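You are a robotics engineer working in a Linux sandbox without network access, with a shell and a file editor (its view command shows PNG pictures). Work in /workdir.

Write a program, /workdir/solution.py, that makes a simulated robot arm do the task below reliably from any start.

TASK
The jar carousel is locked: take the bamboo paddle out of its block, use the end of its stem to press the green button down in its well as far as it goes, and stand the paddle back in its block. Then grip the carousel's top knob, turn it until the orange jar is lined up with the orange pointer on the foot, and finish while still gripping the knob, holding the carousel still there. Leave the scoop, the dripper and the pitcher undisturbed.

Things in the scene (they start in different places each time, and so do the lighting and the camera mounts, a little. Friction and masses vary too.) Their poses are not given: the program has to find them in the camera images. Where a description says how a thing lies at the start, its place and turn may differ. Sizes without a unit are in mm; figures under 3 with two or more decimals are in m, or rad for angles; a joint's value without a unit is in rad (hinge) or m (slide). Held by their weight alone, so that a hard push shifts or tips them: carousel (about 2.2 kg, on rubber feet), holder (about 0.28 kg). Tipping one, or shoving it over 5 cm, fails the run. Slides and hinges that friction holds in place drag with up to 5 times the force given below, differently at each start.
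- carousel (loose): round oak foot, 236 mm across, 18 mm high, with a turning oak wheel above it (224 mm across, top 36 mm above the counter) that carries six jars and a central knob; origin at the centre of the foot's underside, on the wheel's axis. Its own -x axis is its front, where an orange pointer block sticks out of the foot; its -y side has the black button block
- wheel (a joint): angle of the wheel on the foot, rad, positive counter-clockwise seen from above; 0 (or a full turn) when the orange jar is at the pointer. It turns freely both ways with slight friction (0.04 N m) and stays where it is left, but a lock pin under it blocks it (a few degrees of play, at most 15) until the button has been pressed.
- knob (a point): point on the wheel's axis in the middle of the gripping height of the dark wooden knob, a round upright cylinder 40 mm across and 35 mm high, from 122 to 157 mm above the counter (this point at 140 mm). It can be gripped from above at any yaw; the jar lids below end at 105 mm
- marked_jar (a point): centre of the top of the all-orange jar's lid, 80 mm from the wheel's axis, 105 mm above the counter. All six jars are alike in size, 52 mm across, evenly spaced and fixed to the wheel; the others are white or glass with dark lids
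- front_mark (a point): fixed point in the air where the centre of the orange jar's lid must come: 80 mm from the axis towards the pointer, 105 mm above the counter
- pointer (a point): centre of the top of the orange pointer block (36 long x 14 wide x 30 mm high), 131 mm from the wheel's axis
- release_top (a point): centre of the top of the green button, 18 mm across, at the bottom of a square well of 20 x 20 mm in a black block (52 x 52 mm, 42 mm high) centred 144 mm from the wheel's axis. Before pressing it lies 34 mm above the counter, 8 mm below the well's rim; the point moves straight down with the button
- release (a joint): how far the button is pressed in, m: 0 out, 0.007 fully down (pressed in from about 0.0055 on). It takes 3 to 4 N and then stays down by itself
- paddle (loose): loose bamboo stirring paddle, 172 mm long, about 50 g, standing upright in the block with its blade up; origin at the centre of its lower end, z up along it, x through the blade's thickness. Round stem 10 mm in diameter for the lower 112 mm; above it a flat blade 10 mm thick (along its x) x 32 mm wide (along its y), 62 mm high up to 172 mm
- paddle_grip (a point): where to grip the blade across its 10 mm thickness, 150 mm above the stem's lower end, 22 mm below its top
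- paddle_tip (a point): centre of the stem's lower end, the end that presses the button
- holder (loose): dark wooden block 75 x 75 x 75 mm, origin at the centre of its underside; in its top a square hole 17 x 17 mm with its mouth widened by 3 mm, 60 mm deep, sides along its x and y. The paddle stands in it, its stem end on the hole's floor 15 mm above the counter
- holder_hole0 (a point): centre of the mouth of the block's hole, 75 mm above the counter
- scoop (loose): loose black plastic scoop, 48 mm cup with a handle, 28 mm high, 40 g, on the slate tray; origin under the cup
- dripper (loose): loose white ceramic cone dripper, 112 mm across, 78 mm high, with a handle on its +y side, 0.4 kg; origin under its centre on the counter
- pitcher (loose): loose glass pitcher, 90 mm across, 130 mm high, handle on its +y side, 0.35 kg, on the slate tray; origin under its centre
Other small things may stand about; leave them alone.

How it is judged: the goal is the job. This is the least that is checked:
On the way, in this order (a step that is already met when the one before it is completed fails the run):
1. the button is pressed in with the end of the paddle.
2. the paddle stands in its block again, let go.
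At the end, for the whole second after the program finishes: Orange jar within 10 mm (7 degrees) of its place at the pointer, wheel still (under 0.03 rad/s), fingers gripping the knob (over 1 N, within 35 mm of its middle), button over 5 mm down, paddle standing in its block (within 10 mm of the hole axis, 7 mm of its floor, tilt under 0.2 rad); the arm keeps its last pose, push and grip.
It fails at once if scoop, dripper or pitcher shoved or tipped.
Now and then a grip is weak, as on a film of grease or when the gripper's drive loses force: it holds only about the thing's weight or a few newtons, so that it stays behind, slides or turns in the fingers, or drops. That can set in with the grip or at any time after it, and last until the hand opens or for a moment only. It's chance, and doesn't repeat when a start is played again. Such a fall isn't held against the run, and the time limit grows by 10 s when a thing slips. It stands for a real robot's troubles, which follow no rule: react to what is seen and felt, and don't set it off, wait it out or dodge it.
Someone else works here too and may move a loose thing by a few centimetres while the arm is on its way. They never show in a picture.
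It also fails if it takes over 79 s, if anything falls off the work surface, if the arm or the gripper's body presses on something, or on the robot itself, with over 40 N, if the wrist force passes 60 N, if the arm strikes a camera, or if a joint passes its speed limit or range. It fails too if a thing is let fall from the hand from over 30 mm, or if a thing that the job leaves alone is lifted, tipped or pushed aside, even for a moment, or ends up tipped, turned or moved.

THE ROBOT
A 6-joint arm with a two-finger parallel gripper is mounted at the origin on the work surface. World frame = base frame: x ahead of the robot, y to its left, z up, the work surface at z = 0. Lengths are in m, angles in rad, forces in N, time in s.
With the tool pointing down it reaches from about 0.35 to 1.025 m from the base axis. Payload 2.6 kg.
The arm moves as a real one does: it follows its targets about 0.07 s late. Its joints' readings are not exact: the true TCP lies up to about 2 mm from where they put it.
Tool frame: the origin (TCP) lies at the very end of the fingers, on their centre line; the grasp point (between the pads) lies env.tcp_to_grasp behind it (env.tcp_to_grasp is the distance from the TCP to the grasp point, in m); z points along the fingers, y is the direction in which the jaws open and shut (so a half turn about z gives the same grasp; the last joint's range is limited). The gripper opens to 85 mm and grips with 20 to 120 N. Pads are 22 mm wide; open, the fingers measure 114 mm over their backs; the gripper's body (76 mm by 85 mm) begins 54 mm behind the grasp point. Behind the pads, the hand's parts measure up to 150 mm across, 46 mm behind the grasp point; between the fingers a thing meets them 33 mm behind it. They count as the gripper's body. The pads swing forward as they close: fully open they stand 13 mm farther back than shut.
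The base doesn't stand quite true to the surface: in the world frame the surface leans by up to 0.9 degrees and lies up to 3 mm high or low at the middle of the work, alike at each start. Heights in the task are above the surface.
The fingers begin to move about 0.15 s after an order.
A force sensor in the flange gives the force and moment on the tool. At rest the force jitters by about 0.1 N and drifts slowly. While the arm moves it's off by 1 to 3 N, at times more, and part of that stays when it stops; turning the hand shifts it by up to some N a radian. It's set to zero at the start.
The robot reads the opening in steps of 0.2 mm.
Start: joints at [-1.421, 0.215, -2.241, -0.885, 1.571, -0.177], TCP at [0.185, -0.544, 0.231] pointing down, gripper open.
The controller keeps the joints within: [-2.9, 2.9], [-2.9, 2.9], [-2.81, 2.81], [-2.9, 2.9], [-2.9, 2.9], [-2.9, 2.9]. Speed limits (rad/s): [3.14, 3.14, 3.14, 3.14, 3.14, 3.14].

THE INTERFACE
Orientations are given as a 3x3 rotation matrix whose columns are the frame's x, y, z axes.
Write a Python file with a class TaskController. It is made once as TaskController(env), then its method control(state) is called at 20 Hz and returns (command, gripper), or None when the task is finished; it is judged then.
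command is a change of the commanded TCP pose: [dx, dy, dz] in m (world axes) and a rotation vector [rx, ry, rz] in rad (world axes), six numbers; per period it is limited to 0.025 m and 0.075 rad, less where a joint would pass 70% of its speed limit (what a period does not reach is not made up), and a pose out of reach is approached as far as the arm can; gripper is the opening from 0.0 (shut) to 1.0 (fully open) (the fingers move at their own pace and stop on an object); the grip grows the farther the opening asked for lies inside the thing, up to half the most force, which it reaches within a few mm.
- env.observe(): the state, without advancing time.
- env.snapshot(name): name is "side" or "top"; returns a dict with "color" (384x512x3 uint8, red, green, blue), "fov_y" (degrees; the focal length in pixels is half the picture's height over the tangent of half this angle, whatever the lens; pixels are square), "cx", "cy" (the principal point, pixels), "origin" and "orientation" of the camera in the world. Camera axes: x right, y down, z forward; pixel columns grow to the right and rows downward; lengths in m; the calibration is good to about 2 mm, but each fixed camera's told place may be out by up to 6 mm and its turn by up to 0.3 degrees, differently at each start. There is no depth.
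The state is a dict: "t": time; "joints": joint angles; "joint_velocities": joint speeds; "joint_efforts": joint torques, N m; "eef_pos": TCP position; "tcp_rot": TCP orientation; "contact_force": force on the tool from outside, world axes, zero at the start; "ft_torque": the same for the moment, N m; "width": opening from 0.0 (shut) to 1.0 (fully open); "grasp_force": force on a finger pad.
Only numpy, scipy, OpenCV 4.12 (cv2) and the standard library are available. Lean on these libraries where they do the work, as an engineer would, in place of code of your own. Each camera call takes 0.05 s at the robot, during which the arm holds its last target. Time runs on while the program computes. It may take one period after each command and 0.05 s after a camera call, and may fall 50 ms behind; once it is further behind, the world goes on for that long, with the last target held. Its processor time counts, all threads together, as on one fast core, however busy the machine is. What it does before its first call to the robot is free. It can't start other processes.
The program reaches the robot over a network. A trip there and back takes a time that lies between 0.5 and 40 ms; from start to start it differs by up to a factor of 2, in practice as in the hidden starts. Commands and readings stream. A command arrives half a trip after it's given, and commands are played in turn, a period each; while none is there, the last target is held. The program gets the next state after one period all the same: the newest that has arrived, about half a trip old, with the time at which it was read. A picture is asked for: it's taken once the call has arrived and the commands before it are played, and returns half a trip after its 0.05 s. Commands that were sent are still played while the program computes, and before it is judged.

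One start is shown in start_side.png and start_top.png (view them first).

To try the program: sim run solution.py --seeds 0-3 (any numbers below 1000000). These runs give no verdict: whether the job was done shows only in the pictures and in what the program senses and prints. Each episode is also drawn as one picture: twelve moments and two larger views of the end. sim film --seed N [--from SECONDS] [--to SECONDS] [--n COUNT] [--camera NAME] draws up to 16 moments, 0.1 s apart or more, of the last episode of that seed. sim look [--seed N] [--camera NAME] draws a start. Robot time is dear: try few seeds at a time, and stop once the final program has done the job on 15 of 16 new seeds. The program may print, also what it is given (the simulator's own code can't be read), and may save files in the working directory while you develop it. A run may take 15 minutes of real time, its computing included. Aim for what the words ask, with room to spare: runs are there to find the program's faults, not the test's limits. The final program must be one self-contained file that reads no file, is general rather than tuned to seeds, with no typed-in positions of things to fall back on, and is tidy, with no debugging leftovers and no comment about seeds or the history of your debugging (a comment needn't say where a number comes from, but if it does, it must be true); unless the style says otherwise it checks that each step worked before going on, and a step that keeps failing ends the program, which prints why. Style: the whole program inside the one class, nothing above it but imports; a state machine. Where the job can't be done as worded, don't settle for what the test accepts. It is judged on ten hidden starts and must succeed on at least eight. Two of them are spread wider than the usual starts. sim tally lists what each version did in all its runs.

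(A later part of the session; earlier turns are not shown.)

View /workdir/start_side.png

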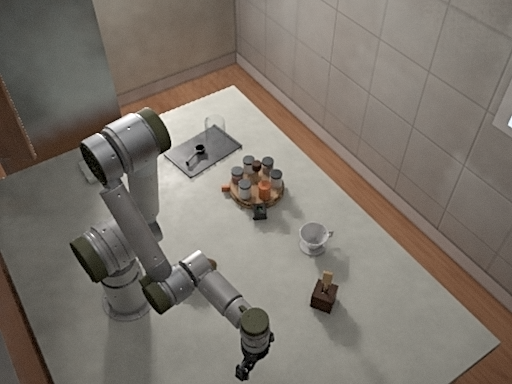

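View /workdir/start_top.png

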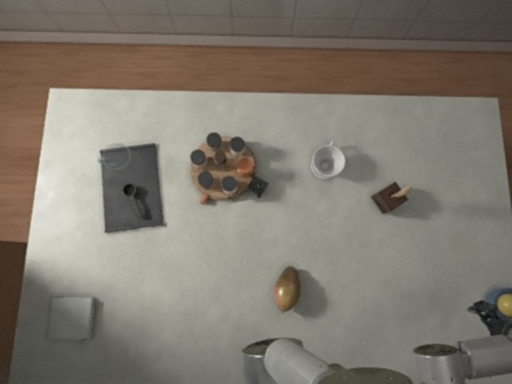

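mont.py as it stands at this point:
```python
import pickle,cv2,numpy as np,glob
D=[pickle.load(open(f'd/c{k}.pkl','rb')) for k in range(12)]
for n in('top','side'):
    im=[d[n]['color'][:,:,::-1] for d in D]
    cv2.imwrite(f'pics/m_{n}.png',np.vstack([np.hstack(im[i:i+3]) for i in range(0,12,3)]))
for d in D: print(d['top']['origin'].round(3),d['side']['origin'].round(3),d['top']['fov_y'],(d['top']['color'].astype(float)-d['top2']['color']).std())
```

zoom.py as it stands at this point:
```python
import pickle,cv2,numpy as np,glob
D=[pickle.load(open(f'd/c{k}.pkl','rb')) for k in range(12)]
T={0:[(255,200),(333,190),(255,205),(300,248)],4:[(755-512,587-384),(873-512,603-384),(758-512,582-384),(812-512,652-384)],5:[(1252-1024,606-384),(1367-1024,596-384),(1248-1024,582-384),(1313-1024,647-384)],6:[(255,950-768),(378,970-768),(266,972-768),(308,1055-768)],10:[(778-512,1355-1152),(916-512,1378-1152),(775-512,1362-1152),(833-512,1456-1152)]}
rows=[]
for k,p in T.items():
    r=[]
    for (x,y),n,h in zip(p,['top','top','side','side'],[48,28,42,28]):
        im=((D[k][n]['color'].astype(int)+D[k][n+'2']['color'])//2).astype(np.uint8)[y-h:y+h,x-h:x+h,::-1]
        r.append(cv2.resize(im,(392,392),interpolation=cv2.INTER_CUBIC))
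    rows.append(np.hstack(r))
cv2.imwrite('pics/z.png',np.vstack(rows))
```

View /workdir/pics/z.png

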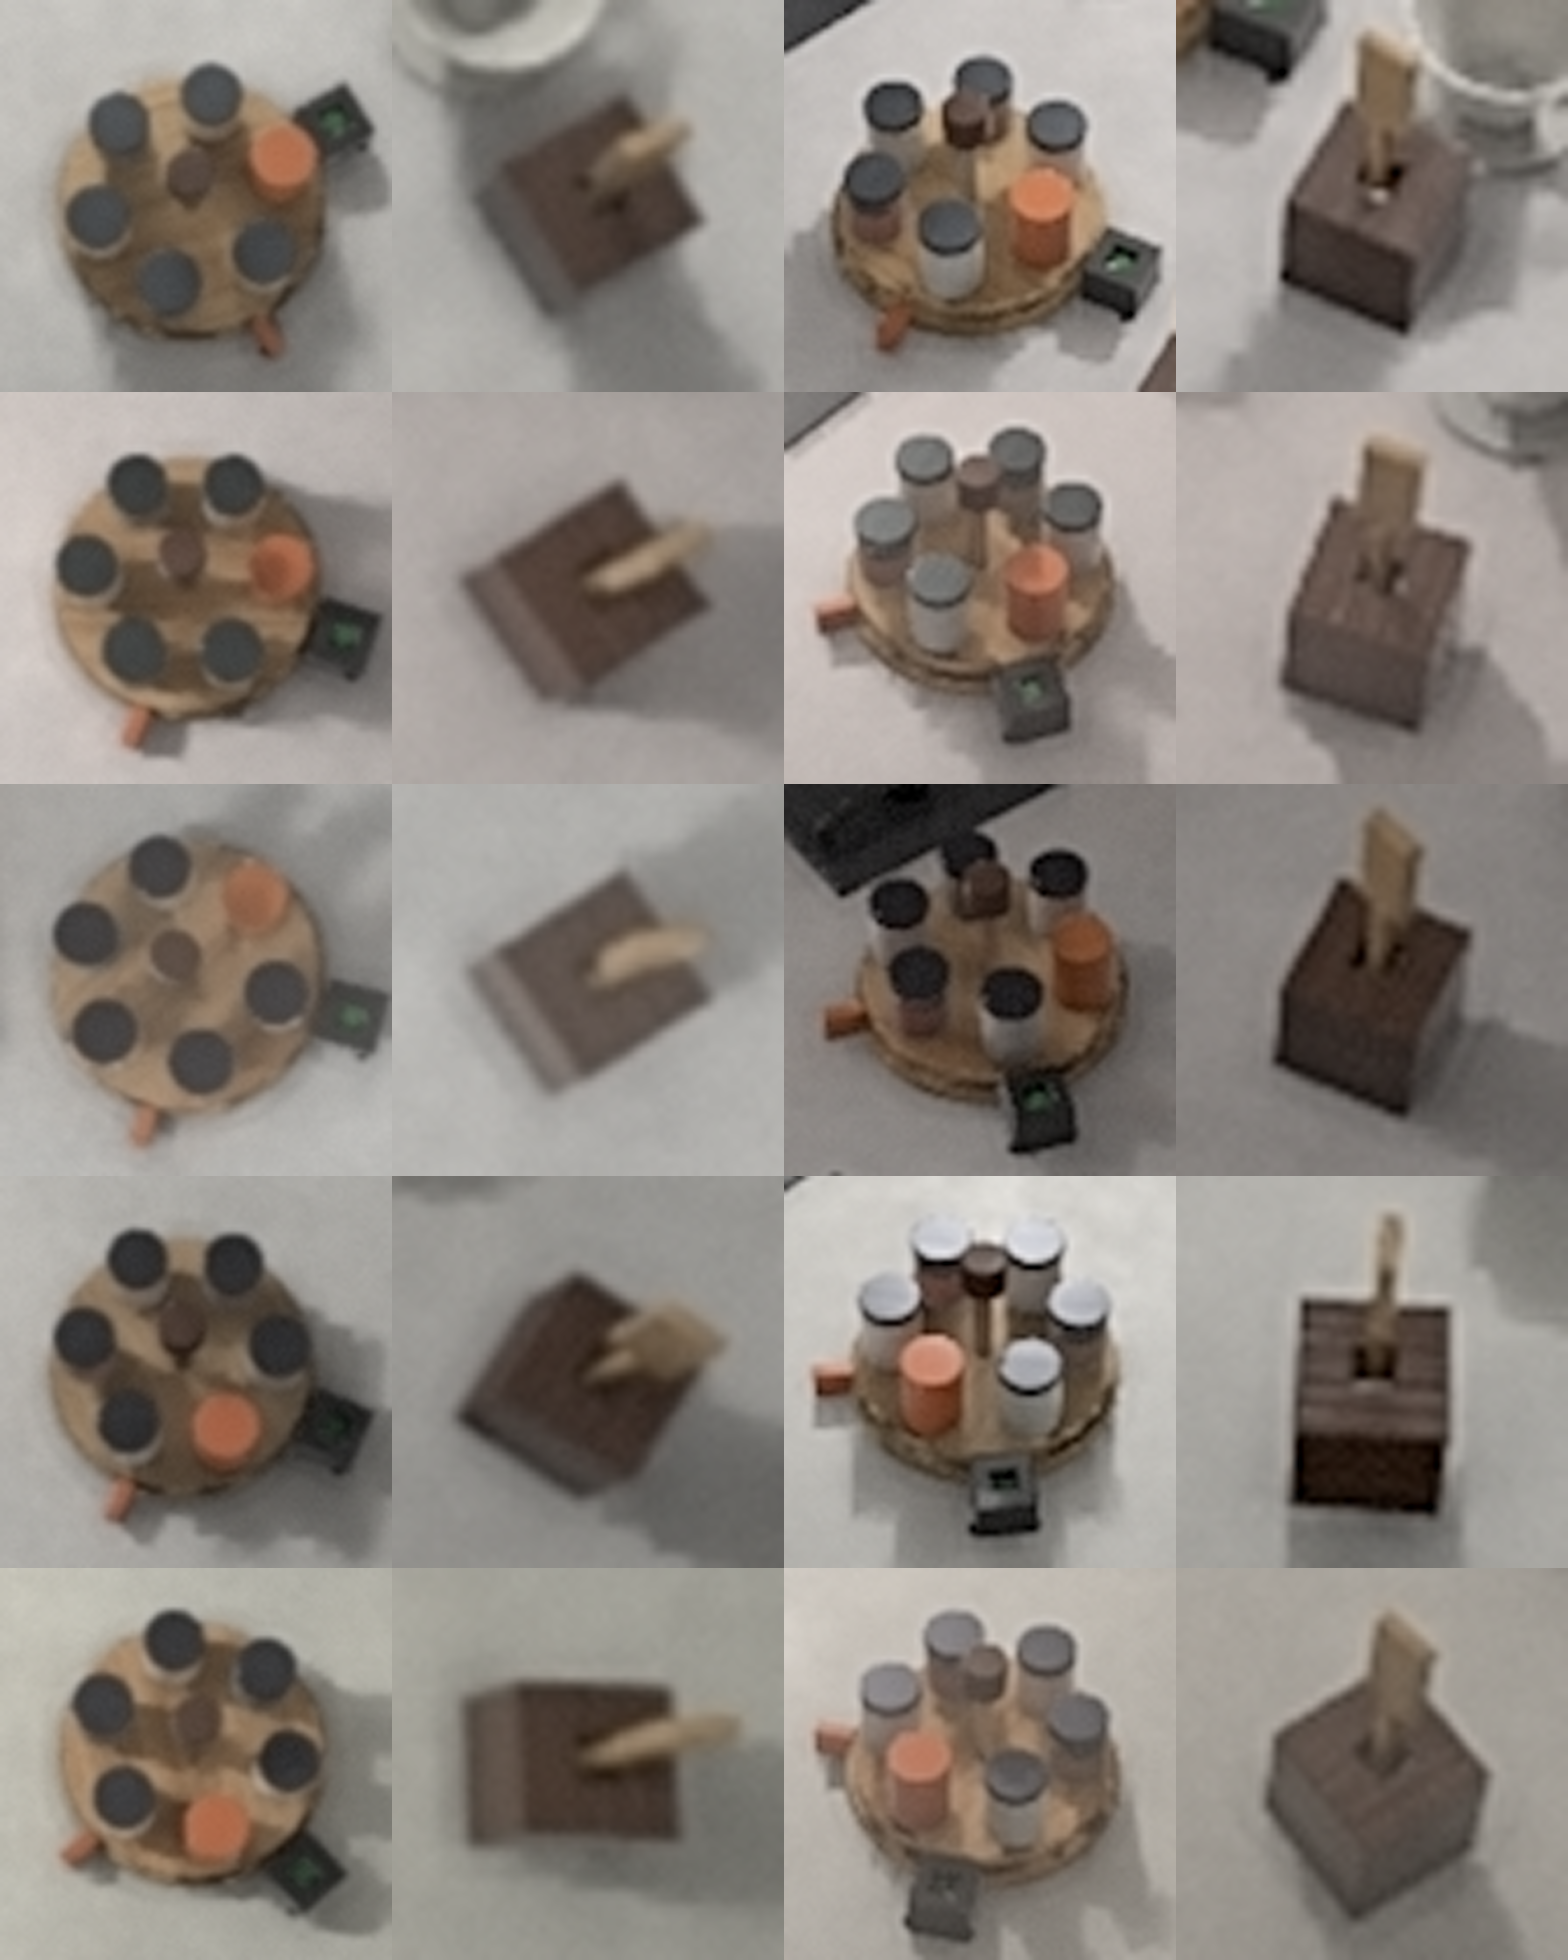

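```bash
cd /workdir; cat > dist.py <<'E'
import pickle,cv2,numpy as np
from scipy.ndimage import map_coordinates as mc
def edge(im,p,q):
    p,q=np.array(p,float),np.array(q,float);t=np.linspace(.04,.96,60);d=(q-p)/np.linalg.norm(q-p);n=np.array([-d[1],d[0]])
    s=np.arange(-6,6.01,.1);P=p+t[:,None,None]*(q-p)+s[None,:,None]*n
    v=mc(cv2.GaussianBlur(im[...,2].astype(float),(0,0),.7),[P[...,1],P[...,0]],order=3);g=np.abs(np.gradient(v,axis=1));o=s[g.argmax(1)]
    c=np.polyfit(t-.5,o,2);print('sag px',c[0]/4,'res',np.std(o-np.polyval(c,t-.5)))
d=pickle.load(open('d/c1.pkl','rb'))
edge(d['top']['color'],(38,118),(474,79));edge(d['top']['color'],(38,118),(31,290));edge(d['side']['color'],(228,75),(494,331))
d=pickle.load(open('d/c9.pkl','rb'))
edge(d['top']['color'],(47,110),(485,91));edge(d['side']['color'],(234,78),(495,346))
E
python dist.py
cat > vis.py <<'E'
import cv2
import numpy as np
from scipy.optimize import minimize
from scipy.spatial.transform import Rotation
from types import SimpleNamespace as NS

class V:
    @staticmethod
    def rz(a):
        c,s=np.cos(a),np.sin(a); return np.array([[c,-s,0],[s,c,0],[0,0,1.]])
    def view(self, shots):
        s=shots[0]
        rgb=np.mean([x['color'] for x in shots],0).astype(np.float32)
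        grey=np.median(rgb[130:260,130:380].reshape(-1,3),0)
        rgb*=150/grey
        r,g,b=cv2.split(rgb)
        ch=cv2.GaussianBlur(cv2.merge([(r+g+b)/3,r-b,r-g]),(0,0),.6)
        gx=cv2.Scharr(ch,-1,1,0)/32;gy=cv2.Scharr(ch,-1,0,1)/32
        T=cv2.merge([(gx*gx).sum(2),(gx*gy).sum(2),(gy*gy).sum(2)])
        return NS(rgb=rgb,T=T,o=np.array(s['origin']),R=np.array(s['orientation']),f=192/np.tan(np.radians(s['fov_y'])/2),c=np.array([s['cx'],s['cy']]))
    def project(self,v,P):
        q=(P-v.o)@v.R
        return v.c+v.f*q[...,:2]/q[...,2:]
    def sample(self,im,uv):
        uv=uv.astype(np.float32)
        return cv2.remap(im,uv[...,0],uv[...,1],cv2.INTER_LINEAR,borderMode=cv2.BORDER_REPLICATE)
E
cat > rect.py <<'E'
import pickle,cv2,numpy as np
from vis import *
v=V();out=[]
xs=np.arange(1.05,.2,-.004);ys=np.arange(.7,-.8,-.004)
for k in [0,4,5,6,10,11]:
    d=pickle.load(open(f'd/c{k}.pkl','rb'));row=[]
    for n in('top','side'):
        w=v.view([d[n],d[n+'2']])
        P=np.dstack([*np.meshgrid(xs,ys,indexing='ij'),np.full((len(xs),len(ys)),.05)])
        im=v.sample(w.rgb,v.project(w,P));r,g,b=cv2.split(im)
        row+=[np.clip((r-b)/(r+g+b)*1000,0,255),np.clip((r-g)/(r+g+b)*1000,0,255)]
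    out.append(np.hstack(row))
cv2.imwrite('pics/z.png',np.vstack(out))
E
python rect.py
```

View /workdir/pics/z.png

```text
sag px -0.05662843227180482 res 0.08982578277200699
sag px 0.019495815487514393 res 0.09488965343243883
sag px -0.05415769118923859 res 0.050715390035644695
sag px 0.009962409381150786 res 0.09659015474261881
sag px -0.032906140077134764 res 0.0654310682343843
/workdir/rect.py:11: RuntimeWarning: invalid value encountered in divide
  row+=[np.clip((r-b)/(r+g+b)*1000,0,255),np.clip((r-g)/(r+g+b)*1000,0,255)]
[ WARN:0@1.012] global loadsave.cpp:1063 imwrite_ Unsupported depth image for selected encoder is fallbacked to CV_8U.
```

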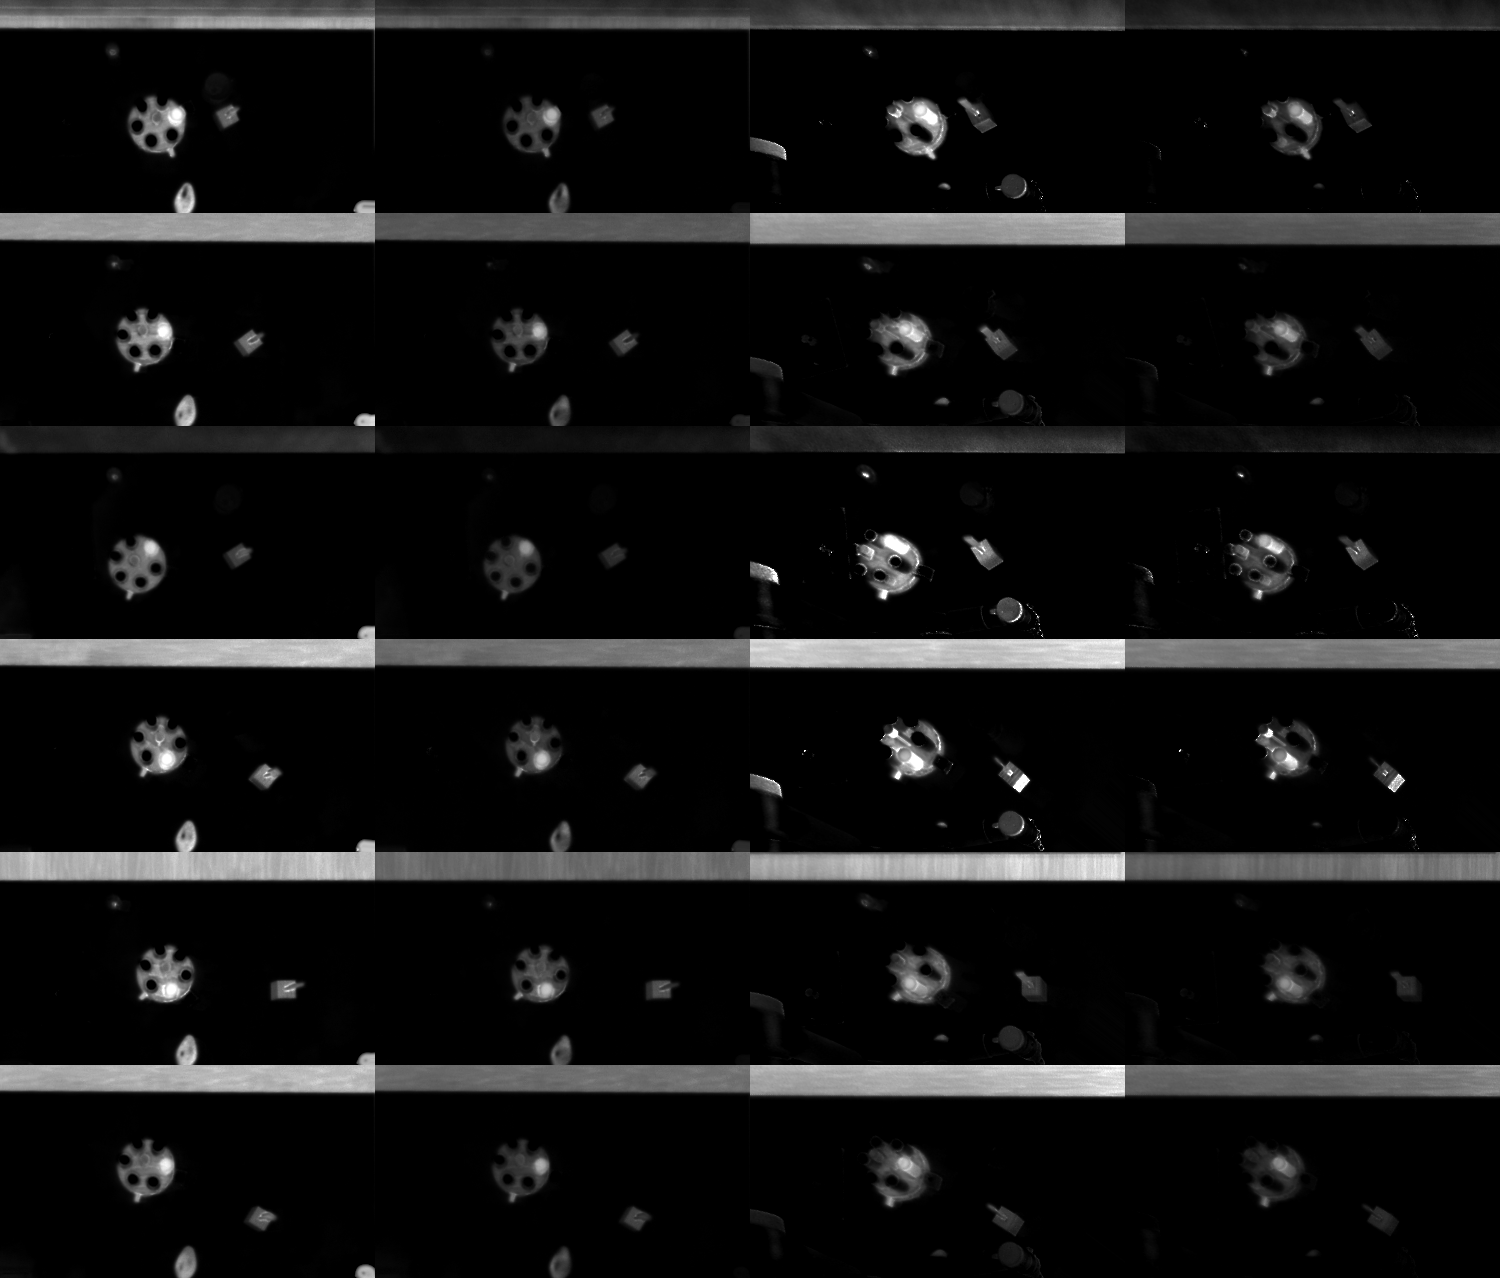

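```bash
cd /workdir; cat > vis.py <<'E'
import cv2
import numpy as np
from scipy.optimize import minimize
from scipy.spatial.transform import Rotation
from types import SimpleNamespace as NS
from itertools import product

class V:
    def view(self, shots):
        s=shots[0]
        rgb=np.mean([x['color'] for x in shots],0,dtype=np.float32)
        grey=np.median(rgb[130:260:3,130:380:3].reshape(-1,3),0)
        r,g,b=cv2.split(rgb*(150/grey))
        ch=cv2.merge([(r+g+b)/3,r-b,r-g])
        ch2=cv2.GaussianBlur(ch,(0,0),.5)
        return NS(raw=rgb,ch=ch,gx=cv2.Scharr(ch2,-1,1,0)/32,gy=cv2.Scharr(ch2,-1,0,1)/32,o=np.array(s['origin']),R=np.array(s['orientation']),f=192/np.tan(np.radians(s['fov_y'])/2),c=np.array([s['cx'],s['cy']]))
    def project(self,v,P):
        q=(P-v.o)@v.R
        return v.c+v.f*q[...,:2]/q[...,2:]
    def sample(self,im,uv,how=cv2.INTER_CUBIC):
        return cv2.remap(im,uv.astype(np.float32),None,how,borderMode=cv2.BORDER_REPLICATE)
    # edge rows: point, tangent, normal a, normal b
    @staticmethod
    def box(centre,size,step=.006):
        rows=[];e=np.eye(3);h=np.array(size)/2
        for i,a,b in product(range(3),(-1,1),(-1,1)):
            j,k=(i+1)%3,(i+2)%3
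            n=max(2,round(size[i]/step))
            for t in (np.arange(n)+.5)/n*2-1:
                rows.append([centre+t*h[i]*e[i]+a*h[j]*e[j]+b*h[k]*e[k],e[i],a*e[j],b*e[k]])
        return np.array(rows)
    @staticmethod
    def ring(centre,r,n,up=1):
        a=np.arange(n)*2*np.pi/n
        out=np.c_[np.cos(a),np.sin(a),0*a]
        return np.stack([centre+r*out,np.cross([0,0,1],out),out,0*out+[0,0,up]],1)
    @staticmethod
    def turn(E,a):
        c,s=np.cos(a)[:,None,None],np.sin(a)[:,None,None]
        x,y,z=E[...,0],E[...,1],E[...,2]
        return np.stack([c*x-s*y,s*x+c*y,z+0*c],-1)
    def place(self,E,pos,yaw):
        W=self.turn(E,yaw);W[:,:,0]+=pos[:,None];return W
    def score(self,v,W):
        P=W[:,:,0];eye=v.o-P
        vis=((W[:,:,2]*eye).sum(-1)>0)|((W[:,:,3]*eye).sum(-1)>0)
        uv=self.project(v,P);t=self.project(v,P+1e-3*W[:,:,1])-uv
        L=np.linalg.norm(t,axis=-1,keepdims=True);t/=L
        gx,gy=self.sample(v.gx,uv),self.sample(v.gy,uv)
        gn=np.linalg.norm(gx*t[...,1:]-gy*t[...,:1],axis=-1)
        gt=np.linalg.norm(gx*t[...,:1]+gy*t[...,1:],axis=-1)
        w=vis*L[...,0]
        return ((np.sqrt(gn+2)-np.sqrt(.5*gt+2))*w).sum(1)/w.sum(1)
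    def search(self,f,x0,spans,counts,steps):
        G=x0+np.array(list(product(*[np.linspace(-s,s,n) if n>1 else [0] for s,n in zip(spans,counts)])))
        x=G[np.argmax(f(G))]
        steps=np.array(steps)
        r=minimize(lambda u:-f((x+u*steps)[None])[0],np.zeros(len(x)),method='Nelder-Mead',options=dict(initial_simplex=np.vstack([np.zeros(len(x)),np.eye(len(x))]),xatol=.05,fatol=1e-3,maxfev=250))
        return x+r.x*steps,-r.fun
    def __init__(s):
        s.cube=s.box([0,0,.0375],[.075]*3)
        blk=s.box([0,-.144,.021],[.052,.052,.042],.004)
        ptr=s.box([-.131,0,.015],[.036,.014,.03],.004)
        well=s.box([0,-.144,.021],[.02,.02,.042],.004)
        foot=np.concatenate([blk[blk[:,0,2]>.0419],ptr[(ptr[:,0,2]>.0299)]])
        s.foot=foot
        s.hub=np.concatenate([s.ring([0,0,.157],.02,16)])
        s.lids=np.concatenate([s.ring([-.08*np.cos(a),-.08*np.sin(a),.105],.026,20) for a in np.arange(6)*np.pi/3])
        b=s.box([0,0,.141],[.01,.032,.062],.004)
        s.blade=b[b[:,0,2]>.118]
    def car(s,X):
        pos=np.c_[X[:,:2],0*X[:,0]]
        return np.concatenate([s.place(s.foot,pos,X[:,2]),s.place(s.lids,pos,X[:,3])],1)
    def hol(s,X):
        return s.place(s.cube,np.c_[X[:,:2],0*X[:,0]],X[:,2])
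    def pad(s,X):
        return s.place(s.blade,np.c_[X[:,:2],0*X[:,0]+.015],X[:,2])
    def plan(s,v,z):
        P=np.dstack([*np.meshgrid(np.arange(.2,1.0,.004),np.arange(-.8,.8,.004),indexing='ij')])
        P=np.dstack([P,np.full(P.shape[:2],z)])
        return P,s.sample(v.ch,s.project(v,P),cv2.INTER_LINEAR)
    def find(s,top):
        P,im=s.plan(top,.05)
        warm=(im[...,1]>.13*im[...,0]+2).astype(np.uint8)
        disc=lambda r:cv2.getStructuringElement(cv2.MORPH_ELLIPSE,(2*r+1,2*r+1)).astype(np.float32)
        def blob(r,R):
            i=np.pad(disc(r),R-r);o=disc(R)-np.pad(disc(r+3),R-r-3)
            return cv2.filter2D(warm.astype(np.float32),-1,i/i.sum()-o/o.sum())
        c=P.reshape(-1,3)[blob(29,42).argmax()]
        a=np.arange(180)*np.pi/90
        def orange(r,z):
            Q=c*[1,1,0]+np.stack([-np.outer(r,np.cos(a)),-np.outer(r,np.sin(a)),np.full((len(r),180),z)],-1)
            return a[s.sample(top.ch,s.project(top,Q))[...,2].mean(0).argmax()]
        car=np.r_[c[:2],orange(np.linspace(.125,.15,6),.03),orange(np.linspace(.065,.095,6),.105)]
        m=blob(10,19);m[np.linalg.norm(P-c,axis=-1)<.15]=0
        pk=np.argwhere((m==cv2.dilate(m,np.ones((15,15))))&(m>.35))
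        return car,[P[i,j,:2] for i,j in pk]
def draw(s,v,W,h,z=8):
    W=W[0];P=W[:,0];eye=v.o-P
    vis=((W[:,2]*eye).sum(-1)>0)|((W[:,3]*eye).sum(-1)>0)
    uv=s.project(v,P[vis]);x,y=((uv.max(0)+uv.min(0))/2).astype(int)
    z=384/(2*h)
    im=cv2.resize(np.clip(v.raw[y-h:y+h,x-h:x+h,::-1],0,255).astype(np.uint8),(384,384),interpolation=cv2.INTER_CUBIC)
    for p in uv: cv2.circle(im,tuple(((p-[x-h,y-h]+.5)*z-.5).round().astype(int)),1,(0,255,255),-1)
    return im
if __name__=='__main__':
    import pickle,time
    np.set_printoptions(precision=4,suppress=True,linewidth=200)
    s=V();rows=[]
    for k in range(12):
        d=pickle.load(open(f'd/c{k}.pkl','rb'));t=time.process_time()
        top,side=[s.view([d[n],d[n+'2']]) for n in('top','side')]
        car,hs=s.find(top)
        ct,q1=s.search(lambda X:s.score(top,s.car(X)),car,[.012,.012,.08,.12],[5,5,3,3],[.002,.002,.02,.03])
        cs,q2=s.search(lambda X:s.score(side,s.car(X)),ct,[.021,.021,0,0],[13,13,1,1],[.002,.002,.02,.03])
        H=[s.search(lambda X:s.score(top,s.hol(X)),np.r_[h,0],[.012,.012,.7],[7,7,9],[.002,.002,.05]) for h in hs]
        ht,q3=max(H,key=lambda x:x[1])
        hs_,q4=s.search(lambda X:s.score(side,s.hol(X)),ht+np.r_[(cs-ct)[:2],0],[.009,.009,0],[7,7,1],[.002,.002,.05])
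        dd=np.r_[(hs_-ht)[:2],0]
        p,q5=s.search(lambda X:s.score(top,s.pad(X))+s.score(side,s.pad(X+dd)),ht,[.012,.012,1.48],[9,9,18],[.002,.002,.1])
        print(k,ct,(cs-ct),'H',ht,hs_-ht,'P',p-ht,np.array([q1,q2,q3,q4,q5]).round(1),[round(float(h[1]),1) for h in H],round(time.process_time()-t,2))
        rows.append(np.hstack([draw(s,top,s.car(ct[None]),48),draw(s,side,s.car(cs[None]),42),draw(s,top,np.concatenate([s.hol(ht[None]),s.pad(p[None])],1),28),draw(s,side,np.concatenate([s.hol(hs_[None]),s.pad(p[None]+dd)],1),28)]))
    cv2.imwrite('pics/z.png',np.vstack([rows[i] for i in(0,5,6,10)]))
E
python vis.py
```

View /workdir/pics/z.png

```text
0 [0.5595 0.0746 0.4771 1.8411] [ 0.0032 -0.0172  0.0092  0.003 ] H [ 0.5822 -0.2036  0.4794] [ 0.0048 -0.0151 -0.0169] P [ 0.0013 -0.0002 -0.1375] [2.4 2.9 2.2 2.8 4.3] [1.3, 1.4, 2.2, 2.2] 0.54
1 [0.6165 0.0582 6.1319 1.7349] [ 0.0056  0.007   0.002  -0.0198] H [ 0.6421 -0.2767 -0.2164] [0.0058 0.0069 0.0054] P [ 0.0025  0.0016 -0.0955] [2.6 2.7 2.3 3.1 2.9] [1.0, 1.5, 2.3, 0.6, 0.6, 0.6, 0.6, 0.6, 0.6, 0.6, 0.6, 0.6, 0.6, 0.6, 0.6, 0.6, 0.6, 0.6, 0.6, 0.6, 0.6, 0.6, 0.6, 0.6, 0.6, 0.6, 0.6, 0.6, 0.6, 0.6, 0.6, 0.6, 0.6, 0.6, 0.6, 0.7, 0.7, 0.7, 0.7, 0.7, 0.7, 0.7, 0.7, 0.6, 0.6, 0.6, 0.6, 0.6, 0.6, 0.6, 0.6, 0.6, 0.6, 0.6, 0.6, 0.6, 0.6, 0.6, 0.6, 0.6, 0.6, 0.6, 0.6, 0.6, 0.6, 0.6, 0.6, 0.6, 0.6, 0.6, 0.6, 0.6, 0.6, 0.6, 0.6, 0.6, 0.6, 0.6, 0.7, 0.7, 0.7, 0.7, 0.7, 0.7, 0.7, 0.7, 0.7, 0.7, 0.6, 0.6, 0.6, 0.6, 0.6, 0.6, 0.6, 0.6, 0.6, 0.6, 0.6, 0.6, 0.6, 0.6, 0.6, 0.6, 0.6, 0.6, 0.6, 0.6, 0.6, 0.6, 0.6, 0.6, 0.6, 0.6, 0.6, 0.6, 0.6, 0.6, 0.6, 0.6, 0.6, 0.6, 0.6, 0.6, 0.6, 0.6, 0.6, 0.6, 0.6, 0.6, 0.6, 0.6, 0.6, 0.6, 0.6, 0.6, 0.6, 0.6, 0.6, 0.6, 0.6, 0.6, 0.7, 0.7, 0.7, 0.7, 0.7, 0.7, 0.7, 0.7, 0.7, 0.7, 0.7, 0.7, 0.7, 0.7, 0.7, 0.7, 0.8, 0.8, 0.8, 0.8, 0.8, 0.8, 0.8, 0.8, 0.8, 0.8, 0.8, 0.8, 0.8, 0.8, 0.8, 0.8, 0.8, 0.8, 0.8, 0.8, 0.8, 0.8, 0.8, 0.8, 0.8, 0.8, 0.8, 0.8, 0.8, 0.8, 0.7, 0.6, 0.6, 0.7, 0.7, 0.7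, 0.7, 0.7, 0.7, 0.7, 0.7, 0.7, 0.7, 0.7, 0.7, 0.7, 0.7, 0.7, 0.7, 0.7, 0.7, 0.7, 0.6, 0.6, 0.6, 0.6, 0.6, 0.6, 0.6, 0.6, 0.6, 0.6, 0.6, 0.6, 0.5, 0.5, 0.5, 0.5, 0.5, 0.5, 0.5, 0.5, 0.5, 0.5, 0.5, 0.5, 0.7, 0.7, 0.7, 0.7, 0.7, 0.4, 0.4, 0.4, 0.7, 0.7, 0.7, 0.7, 0.7, 0.7, 0.8, 0.8, 0.8, 0.8, 0.8, 0.8, 0.8, 0.8, 0.7, 0.7, 0.7, 0.7, 0.7, 0.7, 0.7, 0.7, 0.7, 0.7, 0.7, 0.7, 0.7, 0.7, 0.7, 0.7, 0.7, 0.7, 0.7, 0.7, 0.7, 0.7, 0.7, 0.7, 0.7, 0.7, 0.7, 0.7, 0.7, 0.7, 0.7, 0.8, 0.8, 0.8, 0.8, 0.8, 0.8, 0.8, 0.8, 0.8, 0.8, 0.8, 0.8, 0.8, 0.8, 0.8, 0.8, 0.8, 0.8, 0.8, 0.8, 0.8, 0.8, 0.8, 0.8, 0.8] 15.94
2 [0.5696 0.1264 0.1192 1.0936] [-0.0007 -0.0041 -0.0016 -0.0133] H [ 0.6289 -0.3524  0.3326] [-0.0005 -0.0023 -0.0124] P [ 0.001  -0.0002 -0.0526] [2.7 2.7 2.3 2.8 4.3] [1.1, 1.3, 2.3, 0.6, 0.6, 0.6, 0.6, 0.6, 0.6, 0.6, 0.6, 0.6, 0.6, 0.6, 0.6, 0.6, 0.6, 0.6, 0.6, 0.6, 0.6, 0.6, 0.6, 0.6, 0.6, 0.6, 0.6, 0.6, 0.6, 0.6, 0.6, 0.6, 0.6, 0.6, 0.6, 0.6, 0.6, 0.6, 0.6, 0.6, 0.6, 0.6, 0.6, 0.6, 0.6, 0.6, 0.6, 0.6, 0.6, 0.6, 0.6, 0.6, 0.6, 0.6, 0.6, 0.6, 0.6, 0.6, 0.6, 0.6, 0.6, 0.6, 0.6, 0.6, 0.6, 0.6, 0.6, 0.6, 0.6, 0.6, 0.7, 0.7, 0.7, 0.7, 0.7, 0.7, 0.7, 0.7, 0.7, 0.7, 0.7, 0.7, 0.7, 0.6, 0.6, 0.7, 0.6, 0.6, 0.6, 0.6, 0.6, 0.6, 0.6, 0.6, 0.6, 0.6, 0.6, 0.6, 0.6, 0.6, 0.6, 0.6, 0.6, 0.6, 0.6, 0.6, 0.6, 0.6, 0.6, 0.6, 0.6, 0.6, 0.6, 0.6, 0.6, 0.6, 0.6, 0.6, 0.6, 0.6, 0.6, 0.6, 0.6, 0.6, 0.6, 0.6, 0.6, 0.6, 0.6, 0.6, 0.6, 0.6, 0.6, 0.7, 0.8, 0.8, 0.8, 0.8, 0.8, 0.8, 0.8, 0.8, 0.8, 0.8, 0.8, 0.8, 0.8, 0.8, 0.8, 0.8, 0.8, 0.8, 0.8, 0.8, 0.8, 0.8, 0.8, 0.8, 0.8, 0.8, 0.8, 0.8, 0.8, 0.8, 0.8, 0.8, 0.6, 0.6, 0.7, 0.7, 0.7, 0.7, 0.7, 0.7, 0.7, 0.7, 0.7, 0.7, 0.7, 0.7, 0.7, 0.7, 0.7, 0.7, 0.7, 0.7, 0.7, 0.7, 0.7, 0.7, 0.7, 0.7, 0.7, 0.7, 0.7, 0.7, 0.7, 0.7, 0.7, 0.7, 0.7, 0.7, 0.7, 0.7, 0.7, 0.7, 0.7, 0.7, 0.7, 0.7, 0.7, 0.7, 0.7, 0.7, 0.7, 0.7, 0.7, 0.7, 0.7, 0.7, 0.7, 0.7, 0.7, 0.7, 0.7, 0.7, 0.7, 0.7, 0.7, 0.7, 0.7, 0.7, 0.7, 0.7, 0.7, 0.7, 0.7, 0.7, 0.7, 0.7, 0.7, 0.7, 0.7, 0.7, 0.7, 0.7, 0.7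, 0.7, 0.7, 0.7, 0.7, 0.7, 0.7, 0.7, 0.7, 0.7, 0.7, 0.7, 0.7, 0.7, 0.7, 0.7, 0.7, 0.7, 0.7, 0.7, 0.7, 0.7, 0.7, 0.7, 0.7, 0.7, 0.7, 0.7, 0.7, 0.7, 0.7, 0.7, 0.7, 0.8, 0.8, 0.8, 0.8, 0.8, 0.8, 0.8, 0.8, 0.8, 0.8, 0.8, 0.8, 0.8, 0.8, 0.8, 0.8, 0.8, 0.8, 0.8, 0.8, 0.8, 0.8, 0.8, 0.8, 0.8, 0.8, 0.8, 0.8, 0.8, 0.8, 0.8, 0.8, 0.8, 0.8, 0.8, 0.8, 0.8, 0.8, 0.8, 0.8, 0.8, 0.8, 0.8, 0.8, 0.8, 0.8, 0.8, 0.8, 0.8, 0.8] 15.24
3 [0.5497 0.1502 0.169  2.4362] [-0.0123 -0.0024 -0.0023 -0.0092] H [ 0.6287 -0.2568 -0.0788] [-0.012  -0.0013  0.0022] P [ 0.0034 -0.001   0.301 ] [2.5 2.8 2.5 3.7 4.1] [1.0, 1.2, 2.5, 0.7, 0.7, 0.7, 0.7, 0.7, 0.7, 0.7, 0.7, 0.7, 0.7, 0.7, 0.7, 0.7, 0.7, 0.7, 0.7, 0.7, 0.7, 0.7, 0.7, 0.7, 0.7, 0.7, 0.7, 0.7, 0.7, 0.7, 0.7, 0.7, 0.7, 0.7, 0.7, 0.7, 0.6, 0.7, 0.7, 0.7, 0.6, 0.6, 0.6, 0.6, 0.6, 0.6, 0.6, 0.6, 0.6, 0.6, 0.6, 0.6, 0.6, 0.6, 0.6, 0.6, 0.6, 0.6, 0.6, 0.6, 0.6, 0.6, 0.6, 0.6, 0.6, 0.7, 0.7, 0.7, 0.7, 0.7, 0.7, 0.7, 0.7, 0.7, 0.7, 0.7, 0.7, 0.7, 0.7, 0.6, 0.8, 0.7, 0.7, 0.8, 0.8, 0.8, 0.8, 0.8, 0.8, 0.9, 0.9, 0.9, 0.9, 0.9, 0.9, 0.9, 0.9, 0.9, 0.9, 0.9, 0.9, 0.9, 0.9, 0.9, 0.9, 0.9, 0.9, 0.9, 0.9, 0.9, 0.9, 0.9, 0.9, 0.9, 0.9, 0.9, 0.9, 0.9, 0.8, 0.9, 0.9, 0.7, 0.7, 0.7, 0.7, 0.7, 0.6, 0.6, 0.6, 0.6, 0.6, 0.6, 0.7, 0.7, 0.7, 0.8, 0.8, 0.8, 0.8, 0.8, 0.8, 0.8, 0.8, 0.8, 0.8, 0.8, 0.8, 0.8, 0.8, 0.8, 0.8, 0.8, 0.8, 0.8, 0.8, 0.7, 0.7, 0.7, 0.7, 0.7, 0.7, 0.7, 0.7, 0.7, 0.7, 0.7, 0.7, 0.7, 0.7, 0.8, 0.8, 0.8, 0.8, 0.8, 0.8, 0.8, 0.8, 0.8, 0.8, 0.8, 0.8, 0.8, 0.8, 0.8, 0.8, 0.8, 0.8, 0.8, 0.8, 0.8, 0.8, 0.8, 0.8, 0.8, 0.7, 0.7, 0.7, 0.7, 0.7, 0.7, 0.7, 0.7, 0.7, 0.7, 0.7, 0.7, 0.7, 0.7, 0.7, 0.7, 0.7, 0.7, 0.7, 0.7, 0.7, 0.8, 0.8, 0.8, 0.8, 0.8, 0.8, 0.8, 0.8, 0.8, 0.8, 0.8, 0.8, 0.8, 0.8, 0.8, 0.8, 0.8, 0.8, 0.8] 11.74
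4 [0.563  0.1248 6.03   1.6536] [-0.0047 -0.0025  0.0115 -0.0106] H [ 0.5335 -0.2931  0.6469] [-0.0029 -0.0067  0.0007] P [ 0.0019  0.0009 -0.0689] [2.4 2.4 2.7 2.5 4.8] [1.5, 1.5, 2.7] 0.47
5 [0.5027 0.1547 6.0288 2.3298] [ 0.01    0.0037  0.0142 -0.0036] H [ 0.5323 -0.2474  0.5799] [ 0.0094  0.0051 -0.0218] P [-0.0007 -0.0007 -0.4546] [2.5 2.9 3.  3.6 4.1] [1.0, 3.0, 0.7] 0.46
6 [0.6347 0.0652 5.7605 0.3726] [ 0.003   0.0083  0.0062 -0.0023] H [ 0.5011 -0.3553 -0.7056] [ 0.002   0.004  -0.0009] P [ 0.0032 -0.0001 -0.1034] [2.5 2.8 2.5 4.4 3.9] [1.2, 1.5, 2.5, 0.8, 0.8, 0.8, 0.9, 0.9, 0.9, 0.9, 0.9, 0.9, 0.9, 0.9, 0.9, 0.9, 0.9, 0.9, 0.9, 0.9, 0.9, 0.8, 0.8, 0.8, 0.8, 0.8, 0.9, 0.9, 0.8, 0.8, 0.8, 0.8, 0.8, 0.8, 0.8, 0.8, 0.8, 0.8, 0.8, 0.9, 0.9, 0.9, 0.9, 0.9, 0.9, 0.9, 0.9, 0.9, 0.9, 0.9, 0.9, 0.9, 0.9, 0.9, 0.9, 0.9, 0.9, 0.9, 0.9] 2.46
7 [0.6331 0.1516 0.0263 1.3673] [-0.0054  0.0039  0.0011 -0.0024] H [ 0.4505 -0.2514  0.0603] [-0.0047  0.0054 -0.0321] P [ 0.0014 -0.0004 -0.2158] [2.7 2.6 2.9 3.8 4.3] [1.1, 1.1, 1.3, 2.9, 0.6, 0.6, 0.6, 0.6, 0.6, 0.6, 0.6, 0.6, 0.6, 0.6, 0.6, 0.6, 0.6, 0.6, 0.6, 0.6, 0.7, 0.6, 0.6, 0.6, 0.7, 0.7, 0.7, 0.7, 0.7, 0.7, 0.7, 0.7, 0.7, 0.7, 0.7, 0.7, 0.7, 0.7, 0.7, 0.7, 0.7, 0.7, 0.7, 0.7, 0.7, 0.7, 0.7, 0.7, 0.7, 0.7, 0.7, 0.7, 0.7, 0.7, 0.7, 0.6, 0.6, 0.6, 0.6, 0.6, 0.6, 0.6, 0.6, 0.6, 0.6, 0.6, 0.6, 0.6, 0.6, 0.6, 0.6, 0.7, 0.7, 0.7, 0.7, 0.7, 0.7, 0.7, 0.7, 0.7, 0.7, 0.7, 0.7, 0.7, 0.7, 0.7, 0.7, 0.7, 0.7, 0.7, 0.7, 0.7, 0.7, 0.7, 0.7, 0.6, 0.7, 0.7, 0.7, 0.7, 0.7, 0.7, 0.7, 0.7, 0.6, 0.6, 0.6, 0.6, 0.7, 0.7, 0.7, 0.7, 0.7, 0.8, 0.8, 0.8, 0.8, 0.8, 0.8, 0.8, 0.8, 0.6, 0.7, 0.7, 0.7, 0.7, 0.7, 0.7, 0.7, 0.7, 0.7, 0.8, 0.8, 0.8, 0.8, 0.8, 0.8, 0.8, 0.8, 0.8, 0.8, 0.8, 0.8, 0.8, 0.8, 0.8, 0.8, 0.8, 0.8, 0.8, 0.8, 0.8, 0.8, 0.8, 0.8, 0.8, 0.8, 0.8, 0.8] 6.5
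8 [0.5787 0.1681 0.3704 2.3173] [-0.0055 -0.0093  0.0112 -0.0001] H [ 0.5427 -0.3462 -0.3729] [-0.0034 -0.0043 -0.013 ] P [ 0.0002 -0.0013  0.0105] [2.8 2.8 2.6 3.4 3.5] [1.2, 1.2, 1.2, 2.6, 0.7] 0.62
9 [0.605  0.0786 0.0081 1.5587] [-0.0135  0.0076 -0.0003 -0.0121] H [ 0.4968 -0.2122 -0.2504] [-0.0149  0.0069  0.012 ] P [ 0.0031  0.0004 -0.4027] [2.7 2.4 2.6 3.3 3.5] [1.3, 1.5, 2.6, 0.6, 0.6, 0.6, 0.6, 0.6, 0.6, 0.6, 0.6, 0.6, 0.6, 0.6, 0.6, 0.6, 0.6, 0.6, 0.6, 0.6, 0.6, 0.6, 0.6, 0.6, 0.6, 0.6, 0.6, 0.6, 0.6, 0.6, 0.6, 0.7, 0.7, 0.7, 0.7, 0.7, 0.7, 0.7, 0.7, 0.7, 0.7, 0.6, 0.7, 0.7, 0.7, 0.7, 0.7, 0.7, 0.7, 0.6, 0.6, 0.6, 0.6, 0.7, 0.7, 0.7, 0.7, 0.7, 0.7, 0.7, 0.7, 0.7, 0.7, 0.7, 0.7, 0.7, 0.7, 0.7, 0.7, 0.7, 0.7, 0.7, 0.7, 0.7, 0.7, 0.7, 0.7, 0.7, 0.7, 0.7, 0.7, 0.7, 0.7, 0.7, 0.7, 0.7, 0.7, 0.7, 0.7, 0.7, 0.7, 0.7, 0.7, 0.7, 0.7, 0.7, 0.7, 0.7, 0.7, 0.7, 0.7, 0.7, 0.7, 0.7, 0.7, 0.7, 0.7, 0.7, 0.7, 0.7, 0.7, 0.7, 0.7, 0.7, 0.7, 0.8, 0.8, 0.8, 0.8, 0.8, 0.8, 0.9, 0.9, 0.9, 0.9, 0.9, 0.9, 0.9, 0.9, 0.8, 0.8, 0.8, 0.8, 0.8, 0.8, 0.9, 0.9, 0.9, 0.9, 0.9, 0.9, 0.9, 0.9, 0.9, 0.9, 0.9, 0.9, 0.9, 0.8, 0.8, 0.8, 0.9, 0.9, 0.9, 0.9, 0.9, 0.9, 0.9, 0.8, 0.8, 0.8, 0.8, 0.8, 0.8, 0.8, 0.8, 0.8, 0.8, 0.8, 0.8, 0.8, 0.8, 0.8, 0.8, 0.8, 0.8, 0.8, 0.8, 0.7, 0.7, 0.7, 0.7, 0.7, 0.7, 0.7, 0.7, 0.7, 0.7, 0.7, 0.7, 0.7, 0.7, 0.8, 0.8, 0.8, 0.8, 0.8, 0.8, 0.8, 0.8, 0.7, 0.7, 0.7, 0.7, 0.8, 0.8, 0.8, 0.8, 0.8, 0.8, 0.8, 0.8, 0.8, 0.8, 0.8, 0.8, 0.8, 0.8, 0.8, 0.8, 0.8, 0.8, 0.8, 0.8, 0.8, 0.8, 0.8, 0.8, 0.8, 0.8, 0.8, 0.8, 0.8, 0.8, 0.8, 0.8, 0.8, 0.8, 0.8, 0.8, 0.8, 0.8, 0.8, 0.8, 0.8, 0.8, 0.8, 0.8, 0.8, 0.8, 0.8, 0.8, 0.8, 0.8, 0.8, 0.8, 0.8, 0.8, 0.8, 0.8, 0.8, 0.8, 0.8, 0.8, 0.9, 0.9, 0.9, 0.9, 0.9, 0.9, 0.9, 0.9, 0.9, 0.9, 0.9, 0.9, 0.9, 0.9, 0.9, 0.9] 13.3
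10 [0.5707 0.0401 5.4929 0.2748] [ 0.0092  0.0068  0.0047 -0.0031] H [ 0.5002 -0.4353  0.0294] [ 0.007   0.0039 -0.0327] P [ 0.0029 -0.0014  0.181 ] [2.6 2.2 2.5 2.3 4. ] [1.5, 1.6, 2.5, 2.5] 0.55
11 [0.65   0.1181 5.9942 1.4407] [-0.0078  0.0095 -0.0018 -0.0146] H [ 0.4363 -0.3348 -0.541 ] [-0.0059  0.0075 -0.0262] P [0.003  0.0004 0.0842] [2.4 2.2 2.2 3.3 3.5] [1.5, 1.2, 2.2, 2.2, 0.7, 0.7, 0.7, 0.7, 0.7, 0.7, 0.7, 0.7, 0.7, 0.7, 0.7, 0.7, 0.7, 0.7, 0.7, 0.7, 0.6, 0.6, 0.6, 0.6, 0.6, 0.6, 0.6, 0.7, 0.7, 0.7, 0.7, 0.7, 0.7, 0.7, 0.7, 0.7, 0.7, 0.7, 0.7, 0.7, 0.7, 0.7, 0.7, 0.7, 0.7, 0.7, 0.7, 0.7, 0.7, 0.7, 0.7, 0.7, 0.7, 0.7, 0.7, 0.7, 0.7, 0.7, 0.7, 0.7, 0.7, 0.7, 0.7, 0.7, 0.8, 0.8, 0.8, 0.7, 0.7, 0.7, 0.7, 0.7, 0.8, 0.8, 0.8, 0.8, 0.8, 0.8, 0.8, 0.8, 0.8, 0.8, 0.8, 0.8, 0.8, 0.7, 0.7, 0.7, 0.7, 0.7, 0.7, 0.7, 0.7, 0.8, 0.8, 0.8, 0.8, 0.8, 0.8, 0.8, 0.8, 0.8, 0.8, 0.8, 0.8, 0.8, 0.8, 0.8] 5.54
```

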